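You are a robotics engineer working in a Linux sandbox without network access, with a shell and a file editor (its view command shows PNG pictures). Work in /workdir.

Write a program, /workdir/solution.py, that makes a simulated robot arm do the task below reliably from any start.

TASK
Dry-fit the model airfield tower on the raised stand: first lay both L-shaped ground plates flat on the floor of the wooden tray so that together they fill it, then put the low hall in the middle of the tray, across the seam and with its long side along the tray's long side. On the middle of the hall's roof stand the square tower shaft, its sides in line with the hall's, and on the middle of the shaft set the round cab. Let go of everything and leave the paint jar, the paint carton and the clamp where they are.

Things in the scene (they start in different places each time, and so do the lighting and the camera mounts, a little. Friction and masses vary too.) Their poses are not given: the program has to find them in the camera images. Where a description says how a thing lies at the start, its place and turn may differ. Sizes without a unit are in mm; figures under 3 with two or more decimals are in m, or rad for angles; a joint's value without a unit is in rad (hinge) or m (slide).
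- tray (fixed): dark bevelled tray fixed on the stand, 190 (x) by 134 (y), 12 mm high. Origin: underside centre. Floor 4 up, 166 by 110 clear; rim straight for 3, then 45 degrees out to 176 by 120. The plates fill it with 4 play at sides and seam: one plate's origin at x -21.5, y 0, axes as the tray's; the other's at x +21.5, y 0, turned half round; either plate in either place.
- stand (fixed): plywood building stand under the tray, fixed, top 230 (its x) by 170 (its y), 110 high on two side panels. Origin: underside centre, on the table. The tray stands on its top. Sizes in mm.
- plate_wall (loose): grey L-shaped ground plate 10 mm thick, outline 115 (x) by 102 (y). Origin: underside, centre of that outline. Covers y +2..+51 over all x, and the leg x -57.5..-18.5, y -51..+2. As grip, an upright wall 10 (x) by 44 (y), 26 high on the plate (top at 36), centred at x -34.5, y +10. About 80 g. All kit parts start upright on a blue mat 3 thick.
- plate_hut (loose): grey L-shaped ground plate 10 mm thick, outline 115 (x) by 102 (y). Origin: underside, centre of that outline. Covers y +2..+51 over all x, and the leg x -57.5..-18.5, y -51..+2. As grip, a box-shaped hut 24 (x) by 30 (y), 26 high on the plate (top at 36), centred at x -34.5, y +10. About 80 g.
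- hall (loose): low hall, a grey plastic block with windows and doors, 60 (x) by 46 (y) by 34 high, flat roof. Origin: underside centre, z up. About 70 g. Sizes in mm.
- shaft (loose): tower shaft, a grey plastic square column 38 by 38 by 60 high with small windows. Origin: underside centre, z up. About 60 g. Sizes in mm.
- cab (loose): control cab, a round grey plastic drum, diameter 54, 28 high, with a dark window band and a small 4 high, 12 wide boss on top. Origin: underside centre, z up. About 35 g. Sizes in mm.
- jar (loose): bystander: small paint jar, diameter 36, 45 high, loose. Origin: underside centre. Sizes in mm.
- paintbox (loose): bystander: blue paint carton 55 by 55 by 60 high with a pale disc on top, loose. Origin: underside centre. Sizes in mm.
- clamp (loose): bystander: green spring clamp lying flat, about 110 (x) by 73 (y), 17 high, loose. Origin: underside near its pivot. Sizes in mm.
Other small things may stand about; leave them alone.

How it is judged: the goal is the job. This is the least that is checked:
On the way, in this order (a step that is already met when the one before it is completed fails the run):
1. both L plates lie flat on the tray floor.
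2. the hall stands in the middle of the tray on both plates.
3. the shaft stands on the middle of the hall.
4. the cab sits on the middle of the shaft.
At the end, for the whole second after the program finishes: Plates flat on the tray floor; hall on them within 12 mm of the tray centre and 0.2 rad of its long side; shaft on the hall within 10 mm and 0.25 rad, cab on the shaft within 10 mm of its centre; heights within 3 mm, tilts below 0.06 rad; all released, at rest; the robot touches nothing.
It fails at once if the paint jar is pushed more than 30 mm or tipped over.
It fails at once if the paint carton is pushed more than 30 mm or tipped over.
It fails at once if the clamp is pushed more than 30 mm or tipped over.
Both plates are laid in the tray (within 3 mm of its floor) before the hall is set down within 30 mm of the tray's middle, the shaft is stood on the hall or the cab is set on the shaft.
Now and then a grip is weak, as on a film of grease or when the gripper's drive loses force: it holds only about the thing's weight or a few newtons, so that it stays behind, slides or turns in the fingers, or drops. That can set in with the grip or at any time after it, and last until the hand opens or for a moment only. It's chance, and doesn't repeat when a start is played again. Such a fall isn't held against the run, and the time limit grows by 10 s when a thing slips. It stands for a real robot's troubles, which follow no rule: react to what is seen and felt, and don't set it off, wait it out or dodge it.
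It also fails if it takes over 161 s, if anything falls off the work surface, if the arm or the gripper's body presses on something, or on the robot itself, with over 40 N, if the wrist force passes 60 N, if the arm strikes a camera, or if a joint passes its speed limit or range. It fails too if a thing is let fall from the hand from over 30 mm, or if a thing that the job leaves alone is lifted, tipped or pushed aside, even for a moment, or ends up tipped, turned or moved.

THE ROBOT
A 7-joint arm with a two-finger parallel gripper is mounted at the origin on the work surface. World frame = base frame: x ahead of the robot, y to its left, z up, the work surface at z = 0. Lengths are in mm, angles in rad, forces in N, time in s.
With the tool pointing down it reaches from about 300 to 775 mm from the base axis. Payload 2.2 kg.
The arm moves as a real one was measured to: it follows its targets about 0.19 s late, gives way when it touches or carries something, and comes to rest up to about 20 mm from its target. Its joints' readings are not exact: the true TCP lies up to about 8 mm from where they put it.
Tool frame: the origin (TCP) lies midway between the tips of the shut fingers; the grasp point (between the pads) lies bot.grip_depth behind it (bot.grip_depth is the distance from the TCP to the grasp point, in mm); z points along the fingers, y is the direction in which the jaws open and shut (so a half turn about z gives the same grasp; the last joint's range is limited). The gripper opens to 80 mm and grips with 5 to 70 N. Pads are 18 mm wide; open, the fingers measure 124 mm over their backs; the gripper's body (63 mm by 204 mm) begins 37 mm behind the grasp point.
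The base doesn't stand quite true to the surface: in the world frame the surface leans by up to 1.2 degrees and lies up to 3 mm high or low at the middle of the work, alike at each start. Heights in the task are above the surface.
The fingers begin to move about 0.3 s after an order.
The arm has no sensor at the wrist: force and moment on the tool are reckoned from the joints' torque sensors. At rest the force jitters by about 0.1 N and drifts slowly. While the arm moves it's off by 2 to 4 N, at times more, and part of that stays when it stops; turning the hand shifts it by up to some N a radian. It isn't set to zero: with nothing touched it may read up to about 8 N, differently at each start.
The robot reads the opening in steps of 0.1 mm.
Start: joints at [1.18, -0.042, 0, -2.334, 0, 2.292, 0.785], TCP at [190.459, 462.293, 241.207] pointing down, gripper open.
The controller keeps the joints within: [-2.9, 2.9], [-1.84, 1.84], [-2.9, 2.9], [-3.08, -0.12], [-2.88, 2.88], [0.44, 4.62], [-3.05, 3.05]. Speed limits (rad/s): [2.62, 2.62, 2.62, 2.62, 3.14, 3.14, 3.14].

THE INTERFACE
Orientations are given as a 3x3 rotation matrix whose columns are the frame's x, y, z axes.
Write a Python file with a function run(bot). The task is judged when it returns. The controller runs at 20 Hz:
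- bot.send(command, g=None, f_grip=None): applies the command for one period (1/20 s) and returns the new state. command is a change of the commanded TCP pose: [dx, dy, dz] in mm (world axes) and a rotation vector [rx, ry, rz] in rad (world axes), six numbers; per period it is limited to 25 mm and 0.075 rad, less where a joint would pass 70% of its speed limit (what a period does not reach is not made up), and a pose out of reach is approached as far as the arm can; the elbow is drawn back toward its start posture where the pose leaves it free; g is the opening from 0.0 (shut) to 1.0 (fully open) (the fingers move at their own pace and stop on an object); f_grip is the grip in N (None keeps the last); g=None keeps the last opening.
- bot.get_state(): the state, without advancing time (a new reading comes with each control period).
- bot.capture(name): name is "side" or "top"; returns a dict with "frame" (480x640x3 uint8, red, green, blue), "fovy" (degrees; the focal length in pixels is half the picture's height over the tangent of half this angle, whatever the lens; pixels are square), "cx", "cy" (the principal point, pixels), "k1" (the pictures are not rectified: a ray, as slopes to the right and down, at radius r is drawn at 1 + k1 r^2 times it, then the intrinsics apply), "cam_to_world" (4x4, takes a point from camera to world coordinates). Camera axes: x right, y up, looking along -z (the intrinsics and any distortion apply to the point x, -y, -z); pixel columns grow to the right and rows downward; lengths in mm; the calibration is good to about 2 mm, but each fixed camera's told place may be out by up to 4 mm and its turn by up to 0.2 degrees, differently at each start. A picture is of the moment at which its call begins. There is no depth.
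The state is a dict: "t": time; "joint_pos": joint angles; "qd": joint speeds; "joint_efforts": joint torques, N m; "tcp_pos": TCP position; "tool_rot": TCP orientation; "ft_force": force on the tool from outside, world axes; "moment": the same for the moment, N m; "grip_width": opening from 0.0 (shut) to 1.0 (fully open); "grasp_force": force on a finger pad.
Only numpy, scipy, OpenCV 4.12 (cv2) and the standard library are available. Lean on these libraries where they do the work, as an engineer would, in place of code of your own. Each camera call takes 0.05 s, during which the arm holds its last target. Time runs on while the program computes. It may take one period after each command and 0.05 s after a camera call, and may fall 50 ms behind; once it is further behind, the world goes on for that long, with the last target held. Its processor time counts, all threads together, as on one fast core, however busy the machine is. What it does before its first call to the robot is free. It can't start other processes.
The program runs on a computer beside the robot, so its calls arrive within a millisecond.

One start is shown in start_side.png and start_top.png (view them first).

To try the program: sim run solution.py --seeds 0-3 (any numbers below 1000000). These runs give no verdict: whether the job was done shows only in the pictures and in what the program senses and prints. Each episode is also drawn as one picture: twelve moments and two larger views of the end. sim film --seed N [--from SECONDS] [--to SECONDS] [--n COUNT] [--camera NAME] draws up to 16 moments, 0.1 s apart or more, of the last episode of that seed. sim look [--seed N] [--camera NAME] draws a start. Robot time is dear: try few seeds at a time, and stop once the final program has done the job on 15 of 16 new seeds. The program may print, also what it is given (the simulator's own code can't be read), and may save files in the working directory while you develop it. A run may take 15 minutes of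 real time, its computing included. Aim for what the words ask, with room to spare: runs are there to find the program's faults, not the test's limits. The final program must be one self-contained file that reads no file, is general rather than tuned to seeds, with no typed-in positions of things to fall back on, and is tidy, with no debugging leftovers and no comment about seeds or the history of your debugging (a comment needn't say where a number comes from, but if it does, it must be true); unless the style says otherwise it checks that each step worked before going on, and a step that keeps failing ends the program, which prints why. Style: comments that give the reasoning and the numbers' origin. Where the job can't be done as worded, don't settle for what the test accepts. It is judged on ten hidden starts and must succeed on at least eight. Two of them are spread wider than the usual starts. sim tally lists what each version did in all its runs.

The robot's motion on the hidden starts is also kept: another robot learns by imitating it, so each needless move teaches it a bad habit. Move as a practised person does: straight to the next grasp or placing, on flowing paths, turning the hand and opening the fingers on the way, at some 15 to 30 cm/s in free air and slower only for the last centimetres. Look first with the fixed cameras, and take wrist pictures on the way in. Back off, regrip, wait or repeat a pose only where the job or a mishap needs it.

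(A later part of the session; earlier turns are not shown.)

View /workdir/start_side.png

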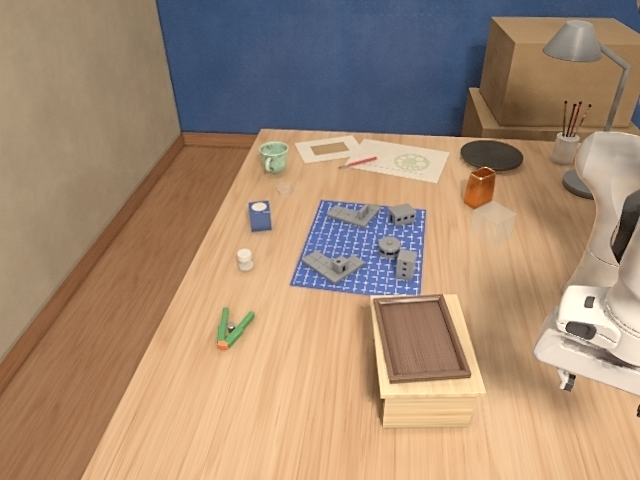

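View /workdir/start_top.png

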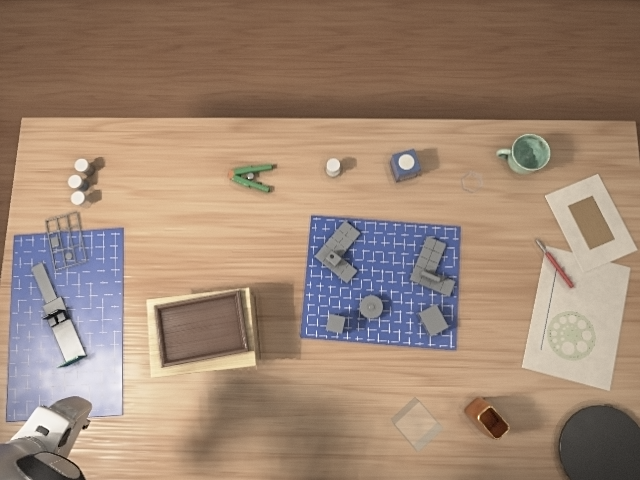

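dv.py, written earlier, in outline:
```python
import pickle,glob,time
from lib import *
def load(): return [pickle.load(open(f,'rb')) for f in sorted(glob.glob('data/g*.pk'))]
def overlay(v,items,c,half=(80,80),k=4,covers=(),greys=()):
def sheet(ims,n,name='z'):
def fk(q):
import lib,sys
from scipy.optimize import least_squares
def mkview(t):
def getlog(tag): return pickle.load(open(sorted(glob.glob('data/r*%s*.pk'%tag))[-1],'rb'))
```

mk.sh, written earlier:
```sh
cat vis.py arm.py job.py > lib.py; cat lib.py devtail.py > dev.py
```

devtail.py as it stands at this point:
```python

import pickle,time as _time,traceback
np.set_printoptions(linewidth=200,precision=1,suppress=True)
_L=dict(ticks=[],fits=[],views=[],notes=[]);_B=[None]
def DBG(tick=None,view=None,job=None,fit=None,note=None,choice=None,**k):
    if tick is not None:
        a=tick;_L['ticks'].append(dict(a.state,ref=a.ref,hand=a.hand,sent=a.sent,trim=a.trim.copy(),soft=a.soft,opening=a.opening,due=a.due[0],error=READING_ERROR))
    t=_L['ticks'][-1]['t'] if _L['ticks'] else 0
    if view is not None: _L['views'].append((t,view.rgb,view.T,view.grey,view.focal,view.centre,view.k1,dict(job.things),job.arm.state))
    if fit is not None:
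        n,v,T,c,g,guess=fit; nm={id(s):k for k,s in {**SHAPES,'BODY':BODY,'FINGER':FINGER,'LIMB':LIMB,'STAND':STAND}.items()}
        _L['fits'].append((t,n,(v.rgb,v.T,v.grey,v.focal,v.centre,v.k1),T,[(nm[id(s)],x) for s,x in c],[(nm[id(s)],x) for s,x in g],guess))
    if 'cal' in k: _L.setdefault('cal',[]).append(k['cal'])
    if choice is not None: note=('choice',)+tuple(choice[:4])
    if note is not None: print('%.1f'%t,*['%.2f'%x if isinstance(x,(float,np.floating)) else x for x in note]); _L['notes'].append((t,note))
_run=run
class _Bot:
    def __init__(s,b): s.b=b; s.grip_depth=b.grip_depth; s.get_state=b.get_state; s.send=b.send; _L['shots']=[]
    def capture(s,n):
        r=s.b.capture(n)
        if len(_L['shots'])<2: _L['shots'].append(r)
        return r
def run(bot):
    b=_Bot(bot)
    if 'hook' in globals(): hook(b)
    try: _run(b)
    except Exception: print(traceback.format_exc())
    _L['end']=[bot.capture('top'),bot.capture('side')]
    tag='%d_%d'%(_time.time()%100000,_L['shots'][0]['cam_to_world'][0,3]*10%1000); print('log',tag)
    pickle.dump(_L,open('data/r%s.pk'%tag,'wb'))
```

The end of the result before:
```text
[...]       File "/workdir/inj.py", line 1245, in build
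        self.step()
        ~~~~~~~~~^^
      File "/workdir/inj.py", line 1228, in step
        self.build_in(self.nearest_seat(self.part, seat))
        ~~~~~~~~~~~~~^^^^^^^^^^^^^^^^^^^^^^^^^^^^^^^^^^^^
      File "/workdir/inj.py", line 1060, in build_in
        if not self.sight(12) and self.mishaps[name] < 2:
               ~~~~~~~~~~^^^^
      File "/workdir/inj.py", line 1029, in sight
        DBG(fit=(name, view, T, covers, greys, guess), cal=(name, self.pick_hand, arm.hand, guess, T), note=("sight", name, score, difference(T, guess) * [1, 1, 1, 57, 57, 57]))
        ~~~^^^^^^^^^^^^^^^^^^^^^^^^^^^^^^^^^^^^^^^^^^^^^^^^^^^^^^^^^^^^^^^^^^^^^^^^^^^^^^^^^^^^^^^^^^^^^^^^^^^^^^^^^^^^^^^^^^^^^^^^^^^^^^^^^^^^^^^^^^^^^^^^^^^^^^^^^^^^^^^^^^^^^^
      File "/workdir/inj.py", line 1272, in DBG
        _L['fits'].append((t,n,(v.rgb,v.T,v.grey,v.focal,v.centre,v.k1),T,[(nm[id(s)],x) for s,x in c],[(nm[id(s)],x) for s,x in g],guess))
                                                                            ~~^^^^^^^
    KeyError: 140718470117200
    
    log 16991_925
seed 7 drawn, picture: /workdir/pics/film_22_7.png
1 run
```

```bash
cd /workdir; sed -i "s/'STAND':STAND}/'STAND':STAND,'RIM':RIM}/" devtail.py dv.py; sh mk.sh; (cat dev.py hook.py; echo "FAULTS=dict(plate_wall=('drop',2),plate_hut=('drop',15),hall=('drop',-110),shaft=('drop',40),cab=('drop',2))") > inj.py; sim run inj.py --seeds 7
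```

```text
seed 7: ran (129.77 s, 67.78 s of it while the program computed)
  peaks (forces smoothed over 0.04 s; joint_speed as a share of its limit): {'wrist_N': 11.77, 'joint_speed': 0.43}
  printed:
    0.0 choice 5.22 plate_wall [656.1 147.6  23.   -0.   -0.    0. ] 10
    5.2 gripped plate_wall 9.70 35.00 [-0.4  1.1  1.1 -0.   0.   0. ]
    INJECT plate_wall drop 5.5083 [661.5 149.8  24.9]
    plate_wall: the grip went weak
    plate_wall: it slipped out of the hand
    7.2 glance plate_wall 0.31 0.67 [  7.3 -28.1  -0.   -0.    0.    0.1]
    9.4 still plate_hut 0.66 0.92
    9.4 still hall 0.73 0.73
    9.4 still shaft 0.66 0.70
    9.4 still cab 0.75 0.71
    9.4 fits [0.62, 0.06, 0.0, 0.0]
    9.4 loose 0.62 0.62 1.23
    9.4 loose 0.06 0.03 24.69
    9.4 loose 0.00 0.01 22.73
    9.4 loose 0.00 0.00 2.29
    9.4 found plate_wall 0.62 [652.   71.7   3. ] [-0. -0. 10.]
    9.4 fits [0.53, 0.53, 0.44, 0.28, 0.23, 0.22, 0.21, 0.21]
    9.4 loose 0.53 0.53 0.61
    9.4 loose 0.53 0.53 0.60
    9.4 loose 0.44 0.52 9.61
    9.4 loose 0.28 0.31 3.86
    9.4 found hall 0.53 [487.8 164.6   3. ] [-0. -0. 10.]
    9.4 fits [0.44, 0.44, 0.37, 0.21, 0.21, 0.19, 0.16, 0.0]
    9.4 loose 0.44 0.44 1.03
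    9.4 loose 0.44 0.44 1.07
    9.4 loose 0.37 0.37 1.31
    9.4 loose 0.21 0.20 9.01
    9.4 found shaft 0.44 [439.4 294.7   3. ] [-0.  0. 10.]
    9.4 fits [0.52, 0.51, 0.49, 0.22]
    9.4 loose 0.52 0.54 2.79
    9.4 loose 0.51 0.52 2.79
    9.4 loose 0.49 0.55 5.63
    9.4 loose 0.22 0.24 9.21
    9.4 found cab 0.53 [522.3  62.1  32.8] [ 0.9  1.  -9.9]
    9.4 built []
    9.4 choice 4.07 plate_wall [661.6 106.3  23.    0.   -0.    0. ] 10
    26.4 gripped plate_wall 9.70 35.00 [-1.1 -0.6  1.7 -0.   0.   0. ]
    28.4 sight plate_wall 0.59 [ 1.5 -2.9  0.   0.  -0.  -0.7]
    29.9 down plate_wall [ 3.8 -0.7  2.6 -0.1 -0.7 -0.3]
    29.9 sight plate_wall 0.43 [-0.4  0.9  0.  -0.   0.   0.4]
    30.3 choice 6.03 plate_hut [619.4 299.8  23.   -0.    0.    1.1] 24
    33.5 check plate_wall 0.68 0.96 [0.3 0.7] off [-0.3  3.9] 0.02
    34.0 gripped plate_hut 23.69 34.72 [ 0.2 -1.2  2.4  0.   0.  -0. ]
    INJECT plate_hut drop 34.5083 [632.4 292.5  43.3]
    plate_hut: it slipped out of the hand
    35.8 glance plate_hut 0.21 0.00 [-12.6 -15.8  -0.    0.    0.    0.2]
    38.0 still plate_wall 0.59 0.95
    38.0 still hall 0.73 0.75
    38.0 still shaft 0.66 0.69
    38.0 still cab 0.74 0.74
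    38.0 fits [0.68, 0.0, 0.0, 0.0]
    38.0 loose 0.68 0.68 1.23
    38.0 loose 0.00 0.00 19.02
    38.0 loose 0.00 0.00 4.55
    38.0 loose 0.00 0.00 25.98
    38.0 found plate_hut 0.68 [604.2 218.5   3. ] [-0.  0. 10.]
    38.0 fits [0.56, 0.56, 0.46, 0.3, 0.23, 0.22, 0.21, 0.19]
    38.0 loose 0.56 0.56 0.77
    38.0 loose 0.56 0.57 0.70
    38.0 loose 0.46 0.55 9.55
    38.0 loose 0.30 0.33 4.32
    38.0 found hall 0.56 [487.8 164.7   3. ] [-0.  0. 10.]
    38.0 fits [0.43, 0.43, 0.36, 0.3, 0.3, 0.3, 0.29, 0.26]
    38.0 loose 0.43 0.43 1.03
    38.0 loose 0.43 0.43 1.11
    38.0 loose 0.36 0.36 1.14
    38.0 loose 0.30 0.35 14.54
    38.0 found shaft 0.43 [439.3 294.7   3. ] [-0.  0. 10.]
    38.0 fits [0.55, 0.53, 0.5, 0.22]
    38.0 loose 0.55 0.55 0.12
    38.0 loose 0.53 0.54 2.81
    38.0 loose 0.50 0.56 5.43
    38.0 loose 0.22 0.23 10.17
    38.0 found cab 0.55 [522.3  62.2  32.8] [ 0.9  1.  -9.9]
    38.0 built ['plate_wall']
    38.0 choice 4.93 plate_hut [623.8 188.4  23.   -0.   -0.    0.9] 24
    53.5 check plate_wall 0.68 0.97 [0.1 0.1] off [-0.3  3.9] -0.02
    54.0 gripped plate_hut 23.69 34.60 [-0.8  0.5  2.   0.   0.  -0. ]
    56.8 sight plate_hut 0.51 [ 4.7 -1.9  0.   0.   0.   0.5]
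    58.5 down plate_hut [ 1.2 -0.3 -0.1  0.1 -0.3  0.2]
    58.5 sight plate_hut 0.40 [-0.6  1.  -0.   0.   0.   0.6]
    58.9 choice 3.81 hall [487.8 164.7  17.   -0.   -0.   -0.6] 46
    62.1 check plate_hut 0.58 0.92 [0.8 0.8] off [ 1.3 -1.7] 0.82
    62.5 gripped hall 45.50 34.91 [-0.2 -0.4  1.1 -0.   0.   0. ]
    INJECT hall drop 64.5333 [ 571.  -185.3  190.9]
    65.1 sight hall 0.34 [  5.7   1.1 -14.7  -0.    0.   -1. ]
    hall: it slipped out of the hand
    66.0 glance hall 0.21 0.00 [-17.1 -26.7   0.    0.   -0.    0. ]
    68.2 still plate_wall 0.44 0.94
    68.2 still plate_hut 0.44 0.96
    68.2 still shaft 0.66 0.69
    68.2 still cab 0.73 0.70
    68.2 fits [0.44, 0.44, 0.44, 0.4, 0.4, 0.4, 0.37, 0.36]
    68.2 loose 0.44 0.36 21.98
    68.2 loose 0.44 0.45 18.89
    68.2 loose 0.44 0.45 18.81
    68.2 loose 0.40 0.50 12.87
    68.2 found hall 0.48 [ 618.5 -285.1  157.8] [ 1.2 -3.  -9.5]
    68.2 fits [0.43, 0.43, 0.36, 0.31, 0.29, 0.29, 0.29, 0.29]
    68.2 loose 0.43 0.42 0.96
    68.2 loose 0.43 0.42 0.95
    68.2 loose 0.36 0.47 7.19
    68.2 loose 0.31 0.30 2.18
    68.2 found shaft 0.45 [439.3 293.8  68.2] [  0.    0.8 -10. ]
    68.2 fits [0.49, 0.48, 0.45, 0.21, 0.0, 0.0, 0.0]
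    68.2 loose 0.49 0.50 0.23
    68.2 loose 0.48 0.49 2.72
    68.2 loose 0.45 0.50 5.56
    68.2 loose 0.21 0.22 12.01
    68.2 found cab 0.49 [522.4  62.2  32.8] [ 0.9  1.  -9.9]
    68.2 built ['plate_wall', 'plate_hut']
    103.4 check plate_hut 0.55 0.94 [ 0.1 -0.3] off [-0.6 -1.7] 0.32
    103.8 gripped hall 45.70 34.93 [ 0.1 -0.4  2.4 -0.   0.  -0. ]
    hall: the jaws stopped at 45.7 mm, not 50
    106.6 still plate_wall 0.44 0.94
    106.6 still plate_hut 0.44 0.96
    106.6 still shaft 0.58 0.76
    106.6 still cab 0.73 0.70
    106.6 fits [0.5, 0.23, 0.21, 0.2, 0.14, 0.0, 0.0, 0.0]
    106.6 loose 0.50 0.50 0.45
    106.6 loose 0.23 0.24 5.07
    106.6 loose 0.21 0.24 5.93
    106.6 loose 0.20 0.20 5.15
    106.6 found hall 0.50 [ 618.6 -285.8  157.8] [ 1.2 -3.  -9.5]
    106.6 fits [0.49, 0.47, 0.44, 0.22, 0.0, 0.0, 0.0]
    106.6 loose 0.49 0.50 0.13
    106.6 loose 0.47 0.49 2.89
    106.6 loose 0.44 0.50 5.56
    106.6 loose 0.22 0.22 3.82
    106.6 found cab 0.49 [522.3  62.2  32.8] [ 0.9  1.  -9.9]
    106.6 built ['plate_wall', 'plate_hut']
    111.3 check plate_hut 0.55 0.94 [ 0.1 -0.2] off [-0.5 -1.8] 0.19
    111.7 gripped hall 45.70 35.04 [ 0.1 -0.7  2.2 -0.  -0.   0. ]
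    hall: the jaws stopped at 45.7 mm, not 50
    114.6 still plate_wall 0.44 0.94
    114.6 still plate_hut 0.44 0.96
    114.6 still shaft 0.57 0.76
    114.6 still cab 0.74 0.70
    114.6 fits [0.5, 0.22, 0.2, 0.19, 0.14, 0.0, 0.0, 0.0]
    114.6 loose 0.50 0.50 0.69
    114.6 loose 0.22 0.23 5.95
    114.6 loose 0.20 0.24 5.77
    114.6 loose 0.19 0.22 4.74
    114.6 found hall 0.50 [ 618.5 -286.2  157.8] [ 1.2 -3.  -9.5]
    114.6 fits [0.5, 0.48, 0.45, 0.22, 0.0, 0.0, 0.0]
    114.6 loose 0.50 0.50 0.59
    114.6 loose 0.48 0.49 2.81
    114.6 loose 0.45 0.50 5.33
    114.6 loose 0.22 0.22 6.93
    114.6 found cab 0.50 [522.3  62.2  32.8] [ 0.9  1.  -9.9]
    114.6 built ['plate_wall', 'plate_hut']
    119.4 check plate_hut 0.55 0.94 [ 0.1 -0.2] off [-0.8 -1.7] 0.18
    119.8 gripped hall 45.70 34.93 [ 0.2 -0.8  2.2 -0.  -0.   0. ]
    hall: the jaws stopped at 45.7 mm, not 50
    122.7 still plate_wall 0.44 0.93
    122.7 still plate_hut 0.44 0.96
    122.7 still shaft 0.58 0.76
    122.7 still cab 0.73 0.70
    122.7 fits [0.51, 0.23, 0.21, 0.2, 0.14, 0.0, 0.0, 0.0]
    122.7 loose 0.51 0.51 0.94
    122.7 loose 0.23 0.24 5.26
    122.7 loose 0.21 0.22 6.45
    122.7 loose 0.20 0.20 5.24
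    122.7 found hall 0.51 [ 618.6 -286.5  157.8] [ 1.2 -3.  -9.5]
    122.7 fits [0.5, 0.48, 0.45, 0.22, 0.0, 0.0, 0.0]
    122.7 loose 0.50 0.50 0.29
    122.7 loose 0.48 0.49 2.79
    122.7 loose 0.45 0.50 5.50
    122.7 loose 0.22 0.22 6.12
    122.7 found cab 0.50 [522.3  62.1  32.8] [ 0.9  1.  -9.9]
    122.7 built ['plate_wall', 'plate_hut']
    127.9 check plate_hut 0.54 0.94 [ 0.2 -0.3] off [-1.  -1.7] 0.04
    128.4 gripped hall 45.70 35.05 [ 0.2 -0.8  2.2 -0.  -0.   0. ]
    hall: the jaws stopped at 45.7 mm, not 50
    Stopped: 5 tries with the hall failed
    log 17284_925
seed 7 drawn, picture: /workdir/pics/film_23_7.png
1 run
```

View /workdir/pics/film_23_7.png

```bash
cd /workdir; cat > pf2.py <<'E'
from dv import *
F=getlog(sys.argv[1])['fits']; sheet([fitpic(f) for f in F if float(sys.argv[2])<=f[0]<=float(sys.argv[3])][:25],5)
E
python3 pf2.py 17284 56 107
```

View /workdir/pics/z.png

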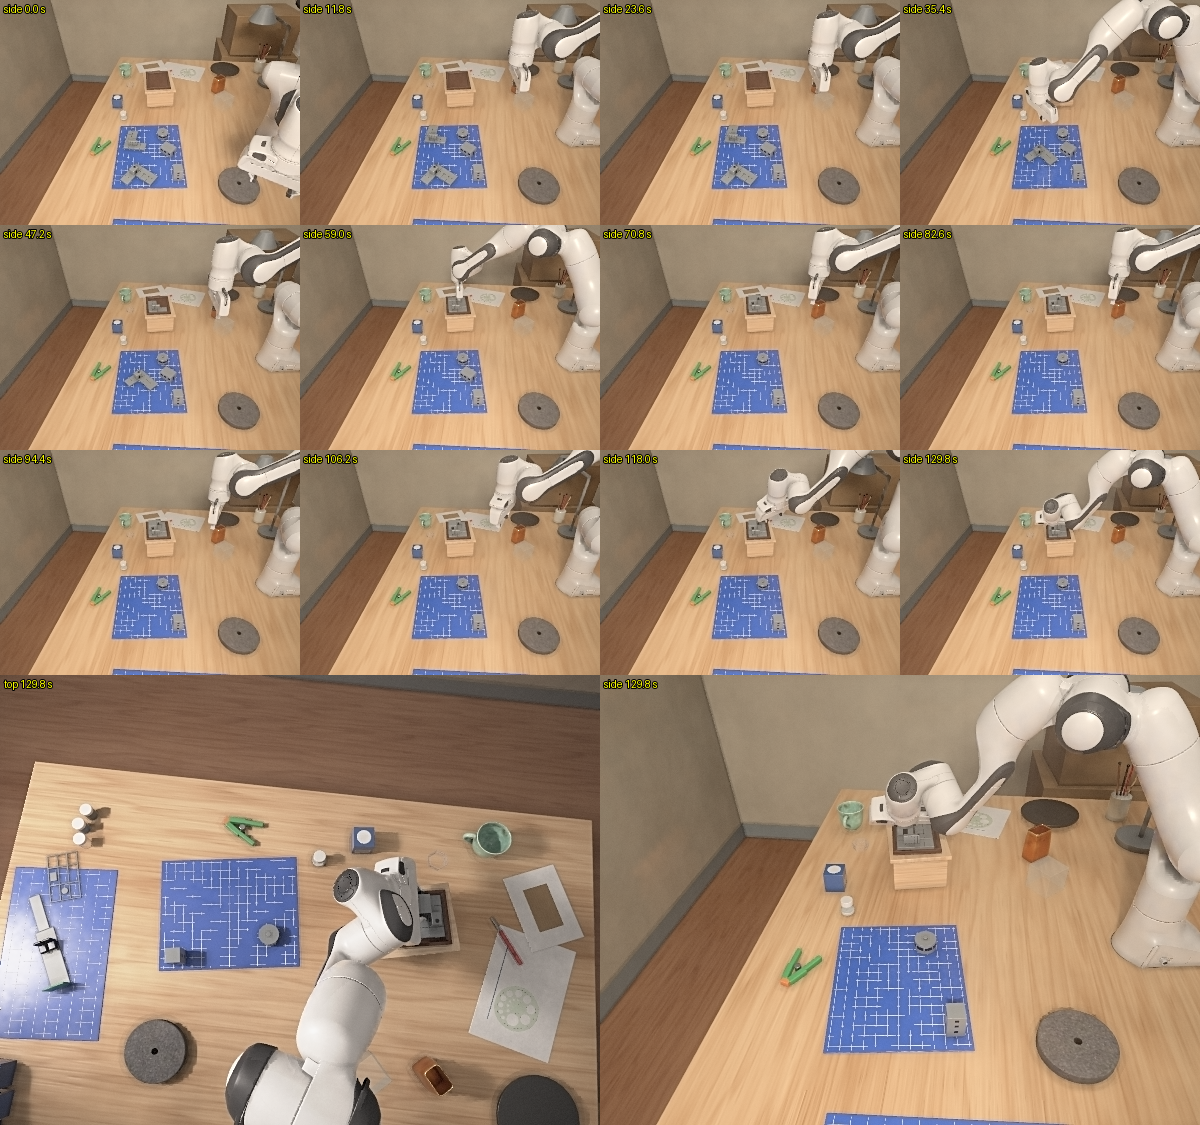

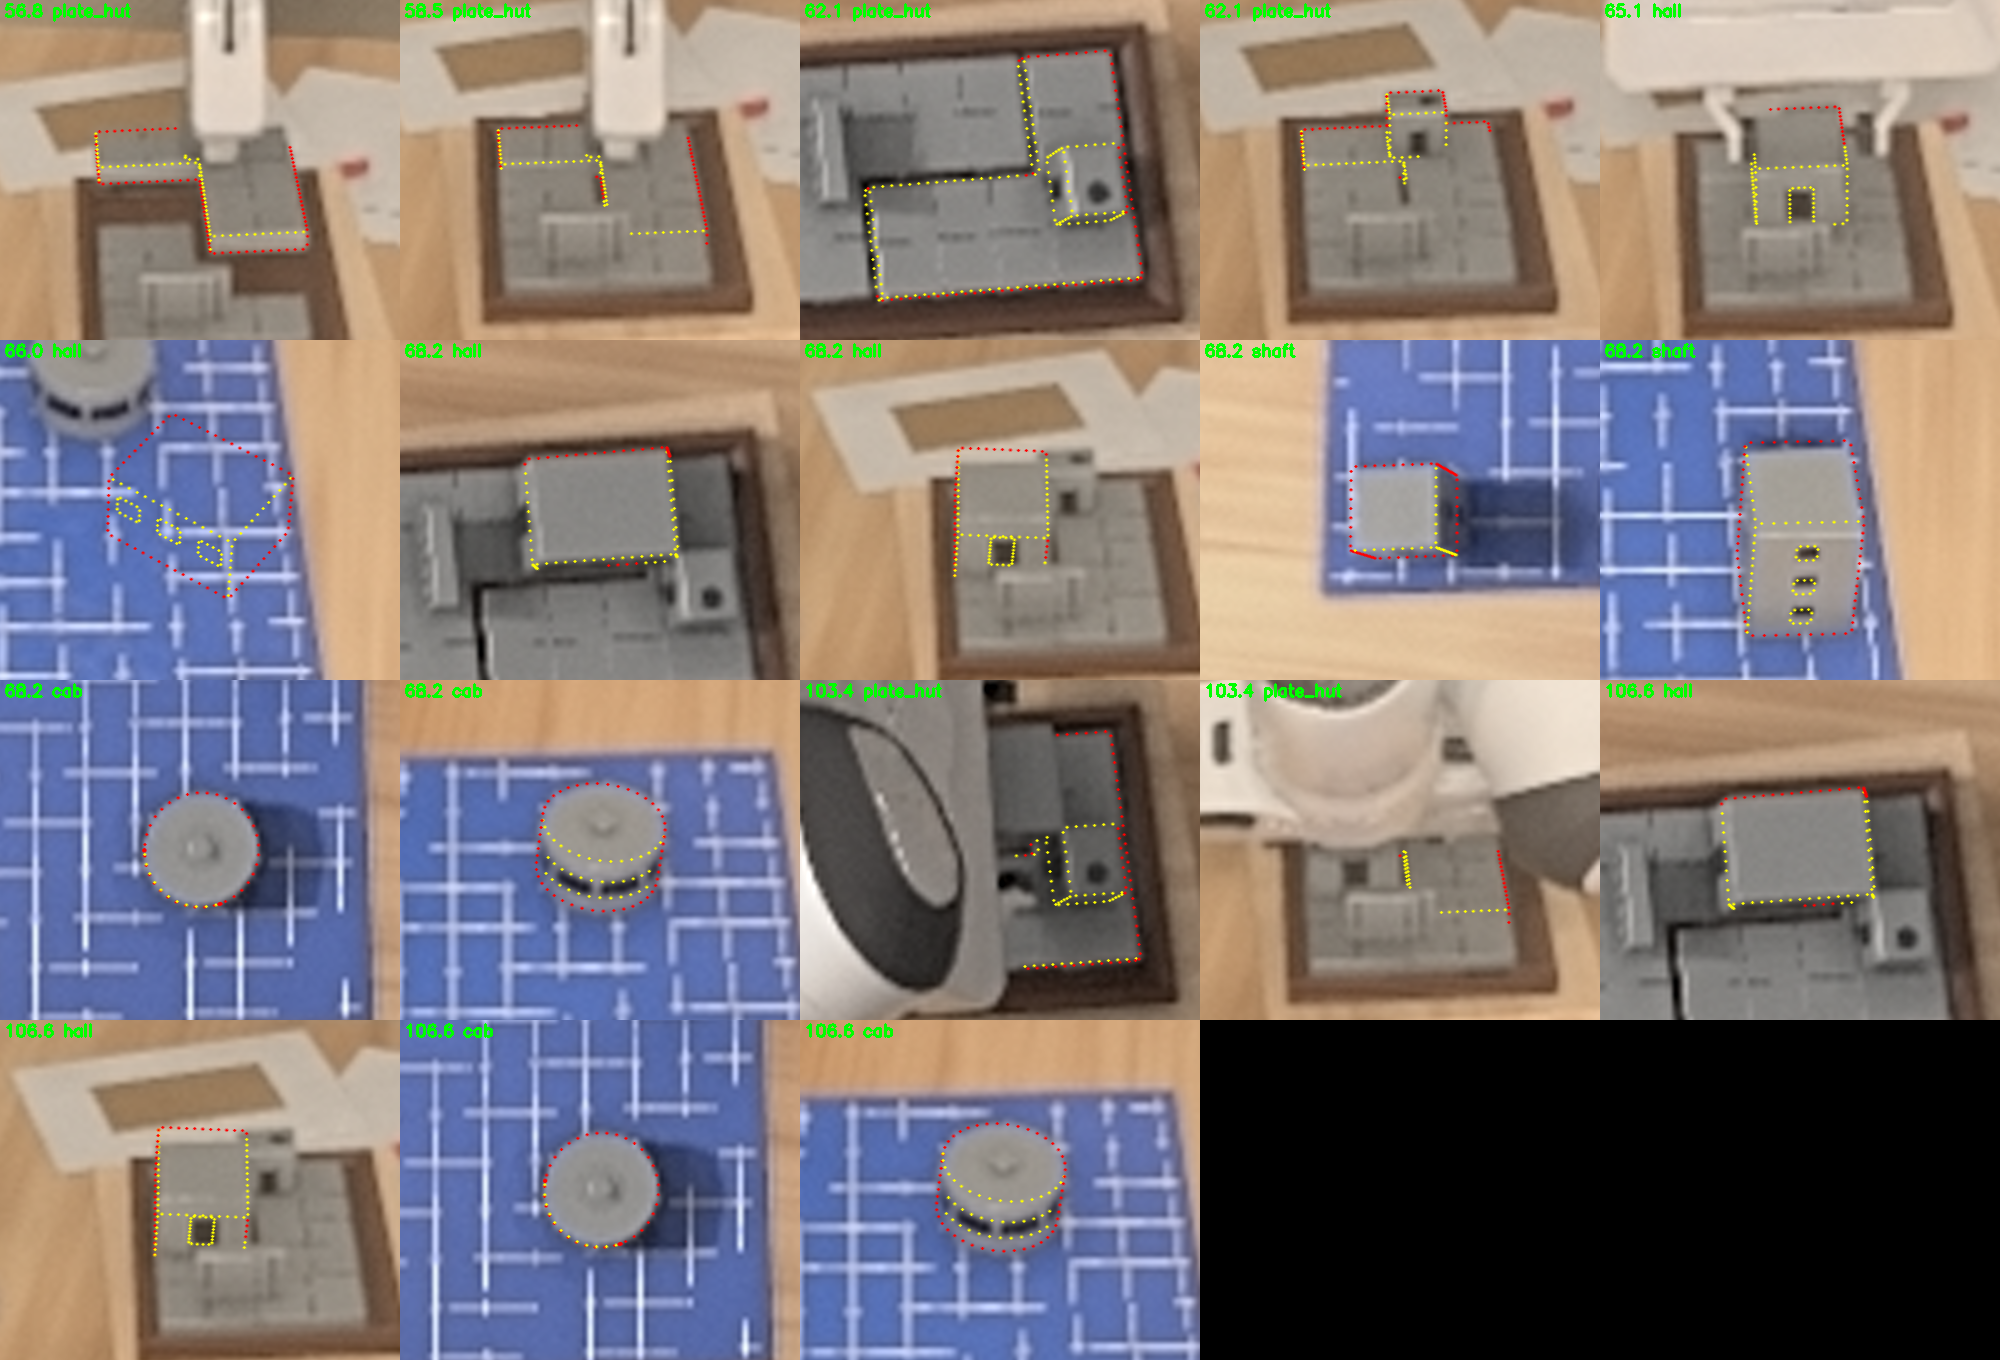

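```bash
cd /workdir; cat > q.py <<'E'
from dv import *
np.set_printoptions(precision=1)
for l in getlog(sys.argv[1])['ticks']:
    if float(sys.argv[2])<l['t']<float(sys.argv[3]): print('%.2f'%l['t'],l['due'][:3],difference(l['hand'],hand_pose(l['due']))*[1,1,1,57,57,57],l['trim'][:3],l['ft_force'],l['soft'],'%.1f %.1f'%(l['grip_width']*80,l['grasp_force']))
E
python3 q.py 17284 28.2 30.2; python3 q.py 16916 25.6 26.9
```

```text
28.21 [ 594.4 -187.6  174. ] [ 1.7 -2.6 -4.4 -0.3 -0.3 -0.4] [ 0.8  0.7 -6.7] [ 1.8 -4.4  0.2] False 9.7 35.0
28.26 [ 592.2 -197.7  173.8] [ 0.8 -2.1 -4.3 -0.3 -0.3 -0.5] [ 0.8  0.7 -6.7] [ 1.9 -5.3 -0.3] False 9.7 35.0
28.31 [ 590.3 -205.9  173.3] [ 0.1 -1.5 -3.7 -0.2 -0.3 -0.6] [ 0.8  0.7 -6.7] [ 2.4 -5.1 -0.1] False 9.7 35.0
28.36 [ 588.9 -212.3  172.3] [-0.5 -1.  -2.9 -0.2 -0.3 -0.7] [ 0.8  0.8 -6.5] [ 1.8 -6.  -0. ] False 9.7 35.0
28.41 [ 587.9 -216.7  171. ] [-1.  -0.4 -2.  -0.2 -0.2 -0.7] [ 0.8  0.9 -6.3] [ 1.3 -5.5 -0.2] False 9.7 35.0
28.51 [ 586.9 -220.9  167.8] [-1.5  1.3 -0.7 -0.2 -0.1 -0.7] [ 0.9  0.9 -6.2] [ 1.  -5.2  0.8] False 9.7 35.0
28.56 [ 586.8 -221.4  166.1] [-1.7  2.1 -0.5 -0.1  0.1 -0.6] [ 1.   0.8 -6.1] [ 1.4 -4.4  1. ] False 9.7 35.0
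28.61 [ 586.8 -221.4  164.4] [-1.9  2.6 -0.5 -0.1  0.2 -0.5] [ 1.1  0.7 -6.1] [ 2.  -4.3  0.4] False 9.7 35.0
28.66 [ 586.7 -221.3  162.8] [-2.2  2.6 -0.7 -0.   0.4 -0.4] [ 1.2  0.5 -6.1] [ 1.4 -5.2  1.2] False 9.7 35.0
28.71 [ 586.5 -221.   161.3] [-2.3  2.3 -1.1  0.   0.5 -0.3] [ 1.3  0.4 -6. ] [ 1.4 -5.4  0.7] False 9.7 35.0
28.76 [ 586.2 -220.7  159.8] [-2.1  2.  -1.6  0.   0.5 -0.2] [ 1.5  0.3 -6. ] [ 1.1 -5.   0.4] False 9.7 35.0
28.81 [ 586.  -220.3  158.2] [-1.8  1.5 -2.2  0.   0.6 -0.2] [ 1.6  0.1 -5.9] [ 1.1 -4.4  0. ] False 9.7 35.0
28.86 [ 585.6 -219.8  156.7] [-1.3  1.  -2.7  0.   0.6 -0.2] [ 1.7  0.  -5.7] [ 1.1 -5.   0. ] False 9.7 35.0
28.91 [ 585.4 -219.4  155.1] [-0.8  0.4 -3.1  0.   0.6 -0.3] [ 1.8 -0.  -5.6] [ 0.7 -4.9  0.5] False 9.7 35.0
28.96 [ 585.1 -219.1  153.6] [-0.2  0.1 -3.2 -0.   0.5 -0.3] [ 1.8 -0.  -5.4] [ 0.9 -5.8  0.8] False 9.7 35.0
29.01 [ 584.9 -218.8  152.2] [ 0.3 -0.1 -3.  -0.   0.5 -0.4] [ 1.8 -0.  -5.2] [ 0.3 -5.8  0.4] False 9.7 35.0
29.06 [ 584.8 -218.7  150.8] [ 0.7 -0.1 -2.5 -0.   0.4 -0.4] [ 1.8 -0.  -5. ] [ 1.2 -5.2  0.3] False 9.7 35.0
29.11 [ 584.8 -218.6  149.6] [ 1.  -0.  -1.7  0.   0.4 -0.4] [ 1.8 -0.  -4.9] [ 1.6 -5.4  0. ] False 9.7 35.0
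29.16 [ 584.8 -218.6  148.4] [ 1.3  0.1 -0.7  0.   0.3 -0.4] [ 1.7 -0.  -4.8] [ 1.7 -5.5 -0.1] False 9.7 35.0
29.21 [ 584.8 -218.6  147.2] [ 1.4  0.1  0.3  0.   0.3 -0.4] [ 1.6 -0.  -4.7] [ 1.7 -5.4  0.3] False 9.7 35.0
29.26 [ 584.8 -218.6  146. ] [ 1.4  0.2  0.9  0.1  0.2 -0.4] [ 1.5 -0.  -4.7] [ 1.6 -5.4  0.5] False 9.7 35.0
29.31 [ 584.8 -218.6  144.7] [ 1.1  0.3  1.1  0.1  0.2 -0.3] [ 1.5 -0.1 -4.8] [ 1.7 -5.8  1.2] False 9.7 35.0
29.36 [ 584.8 -218.6  143.2] [ 0.7  0.4  0.8  0.1  0.2 -0.3] [ 1.4 -0.1 -4.9] [ 1.8 -6.   1.4] False 9.7 35.0
29.41 [ 584.8 -218.6  141.7] [ 0.3  0.4  0.   0.1  0.3 -0.3] [ 1.4 -0.1 -4.9] [ 1.3 -6.   1.4] False 9.7 35.0
29.46 [ 584.8 -218.6  140.1] [ 0.7  0.3 -0.1  0.1  0.1 -0.3] [ 1.4 -0.1 -4.9] [ 0.9 -4.3  5.5] True 9.8 35.3
29.51 [ 584.8 -218.6  138.5] [ 1.7 -0.1  1.3 -0.  -0.1 -0.3] [ 1.4 -0.1 -4.9] [ 0.7 -3.9  5.6] True 9.7 35.3
29.56 [ 584.8 -218.6  136.8] [ 2.4 -0.3  3.1 -0.1 -0.3 -0.3] [ 1.4 -0.1 -4.9] [ 0.6 -4.5  4.9] True 9.7 35.1
29.61 [ 584.8 -218.6  135.2] [ 2.6 -0.4  4.7 -0.1 -0.4 -0.3] [ 1.4 -0.1 -4.9] [-0.1 -4.2  4.8] True 9.7 35.1
29.66 [ 584.8 -218.6  133.6] [ 2.6 -0.3  6.  -0.1 -0.4 -0.3] [ 1.4 -0.1 -4.9] [-0.4 -4.6  5.6] True 9.7 35.2
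29.71 [ 584.8 -218.6  132. ] [ 2.7 -0.2  7.  -0.1 -0.4 -0.3] [ 1.4 -0.1 -4.9] [-0.7 -4.2  6.6] True 9.8 35.3
29.76 [ 584.8 -218.6  130.4] [ 3.  -0.3  8.2 -0.1 -0.5 -0.3] [ 1.4 -0.1 -4.9] [-1.6 -4.5 10. ] True 9.8 35.4
29.81 [ 584.8 -218.6  128.8] [ 3.5 -0.5  9.8 -0.1 -0.6 -0.3] [ 1.4 -0.1 -4.9] [-1.4 -4.4  9.3] True 9.8 35.3
29.86 [ 584.8 -218.6  127.2] [ 3.8 -0.6 11.3 -0.1 -0.7 -0.3] [ 1.4 -0.1 -4.9] [-1.7 -4.3  9.9] True 9.8 35.3
29.96 [ 588.6 -219.2  138.5] [ 0.2 -0.1 -0.1  0.  -0.1 -0. ] [ 1.4 -0.1 -4.9] [-2.2 -4.1 12.5] True 9.8 35.3
30.01 [ 588.6 -219.2  138.5] [ 0.3 -0.1  0.   0.  -0.1 -0. ] [ 1.4 -0.1 -4.9] [-1.9 -4.2 10.5] True 9.8 35.3
30.06 [ 588.6 -219.2  138.5] [ 0.7 -0.3  0.6 -0.  -0.2 -0. ] [ 1.4 -0.1 -4.9] [-1.1 -4.4  4.7] True 9.7 35.2
30.11 [ 588.6 -219.2  138.5] [ 1.1 -0.6  1.3 -0.1 -0.3 -0. ] [ 1.4 -0.1 -4.9] [-2.7 -4.8  2.5] True 9.7 35.1
30.16 [ 588.6 -219.2  138.5] [ 1.1 -0.8  1.5 -0.1 -0.3 -0. ] [ 1.4 -0.1 -4.9] [-1.4 -4.5  2. ] True 9.7 35.0
25.63 [596.5 293.6 171. ] [-3.9 -1.3 -6.6  0.3  0.2 -0.5] [ 2.3 -0.3 -4.4] [-2.9  5.6 -0.3] False 45.6 34.8
25.68 [596.7 294.  167.1] [-3.1 -1.3 -6.   0.4  0.2 -0.4] [ 2.5 -0.3 -4. ] [-2.9  5.6  0.3] False 45.6 34.8
25.78 [596.7 294.1 161.8] [-0.9 -1.5 -2.8  0.3  0.1 -0.4] [ 2.7 -0.2 -3.6] [-3.3  5.2  0.3] False 45.6 34.8
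25.83 [596.7 294.1 160.4] [ 0.1 -1.3 -0.9  0.3 -0.1 -0.4] [ 2.8 -0.1 -3.4] [-2.9  4.9  0.3] False 45.6 34.8
25.88 [596.8 294.1 159.6] [ 0.9 -1.   0.8  0.3 -0.2 -0.4] [ 2.8 -0.  -3.4] [-3.3  5.2  0. ] False 45.6 34.8
25.93 [596.8 294.1 159. ] [ 1.3 -0.5  2.   0.3 -0.3 -0.4] [ 2.7  0.  -3.4] [-3.5  4.7 -0.4] False 45.6 34.8
25.98 [596.8 294.  158.5] [ 1.2 -0.2  2.4  0.2 -0.3 -0.4] [ 2.6  0.1 -3.5] [-4.3  4.2 -0.2] False 45.6 34.8
26.03 [596.8 293.9 157.7] [ 0.9  0.1  2.6  0.1 -0.3 -0.3] [ 2.6  0.1 -3.7] [-3.6  4.8  0.4] False 45.6 34.8
26.08 [596.9 293.8 156.5] [ 0.5  0.2  2.3  0.  -0.2 -0.2] [ 2.5  0.1 -3.8] [-3.5  4.9  0.6] False 45.6 34.8
26.13 [597.  293.6 155. ] [-0.   0.2  1.6 -0.1 -0.1 -0.1] [ 2.5  0.1 -4. ] [-2.8  5.1  0.5] False 45.6 34.8
26.18 [597.1 293.4 153.2] [-0.3  0.1  0.7 -0.2 -0.  -0. ] [ 2.5  0.1 -4.1] [-2.3  6.   1. ] False 45.6 34.8
26.23 [597.1 293.1 151.2] [-0.2 -0.  -0.4 -0.3  0.   0. ] [ 2.5  0.1 -4.1] [-2.5  6.1  1.5] False 45.6 34.8
26.28 [597.2 292.9 149.1] [ 0.1 -0.2 -1.5 -0.3  0.   0. ] [ 2.5  0.1 -4.1] [-2.6  4.7  1.4] False 45.6 34.8
26.33 [597.3 292.7 147.1] [ 0.5 -0.4 -2.5 -0.3  0.  -0. ] [ 2.5  0.1 -4. ] [-2.7  4.8  2.2] False 45.6 34.8
26.38 [597.4 292.6 145.1] [ 0.8 -0.6 -3.1 -0.3  0.1 -0.1] [ 2.5  0.1 -4. ] [-2.6  5.   2.5] True 45.6 34.8
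26.43 [597.4 292.5 143.3] [ 1.3 -0.4 -2.2 -0.2 -0.  -0.2] [ 2.5  0.1 -4. ] [-2.3  5.3  2.7] True 45.6 34.8
26.48 [597.4 292.4 141.6] [ 1.6 -0.1 -0.6 -0.1 -0.1 -0.2] [ 2.5  0.1 -4. ] [-3.3  4.8  3.1] True 45.6 34.8
26.53 [597.5 292.4 139.9] [ 1.7 -0.   1.1 -0.1 -0.1 -0.2] [ 2.5  0.1 -4. ] [-3.3  4.9  3.2] True 45.6 34.8
26.58 [597.5 292.4 138.3] [ 1.7  0.   2.6 -0.1 -0.1 -0.2] [ 2.5  0.1 -4. ] [-3.8  4.7  5. ] True 45.6 34.8
26.63 [597.5 292.4 136.7] [ 1.8  0.1  4.1 -0.2 -0.2 -0.2] [ 2.5  0.1 -4. ] [-4.1  4.6  7.3] True 45.6 34.8
26.68 [597.5 292.4 135.2] [ 1.9  0.1  5.7 -0.2 -0.2 -0.1] [ 2.5  0.1 -4. ] [-4.1  4.4  8.9] True 45.6 34.8
26.73 [597.5 292.4 133.6] [ 2.   0.2  7.2 -0.2 -0.2 -0.1] [ 2.5  0.1 -4. ] [-4.1  4.  10.5] True 45.6 34.7
26.83 [599.4 292.5 140.8] [ 0.1  0.1 -0.1  0.  -0.  -0. ] [ 2.5  0.1 -4. ] [-5.3  3.7 13.2] True 45.6 34.7
26.88 [599.4 292.5 140.8] [ 0.2  0.1  0.1  0.1 -0.  -0.1] [ 2.5  0.1 -4. ] [-4.6  4.7  8.8] True 45.6 34.8
```

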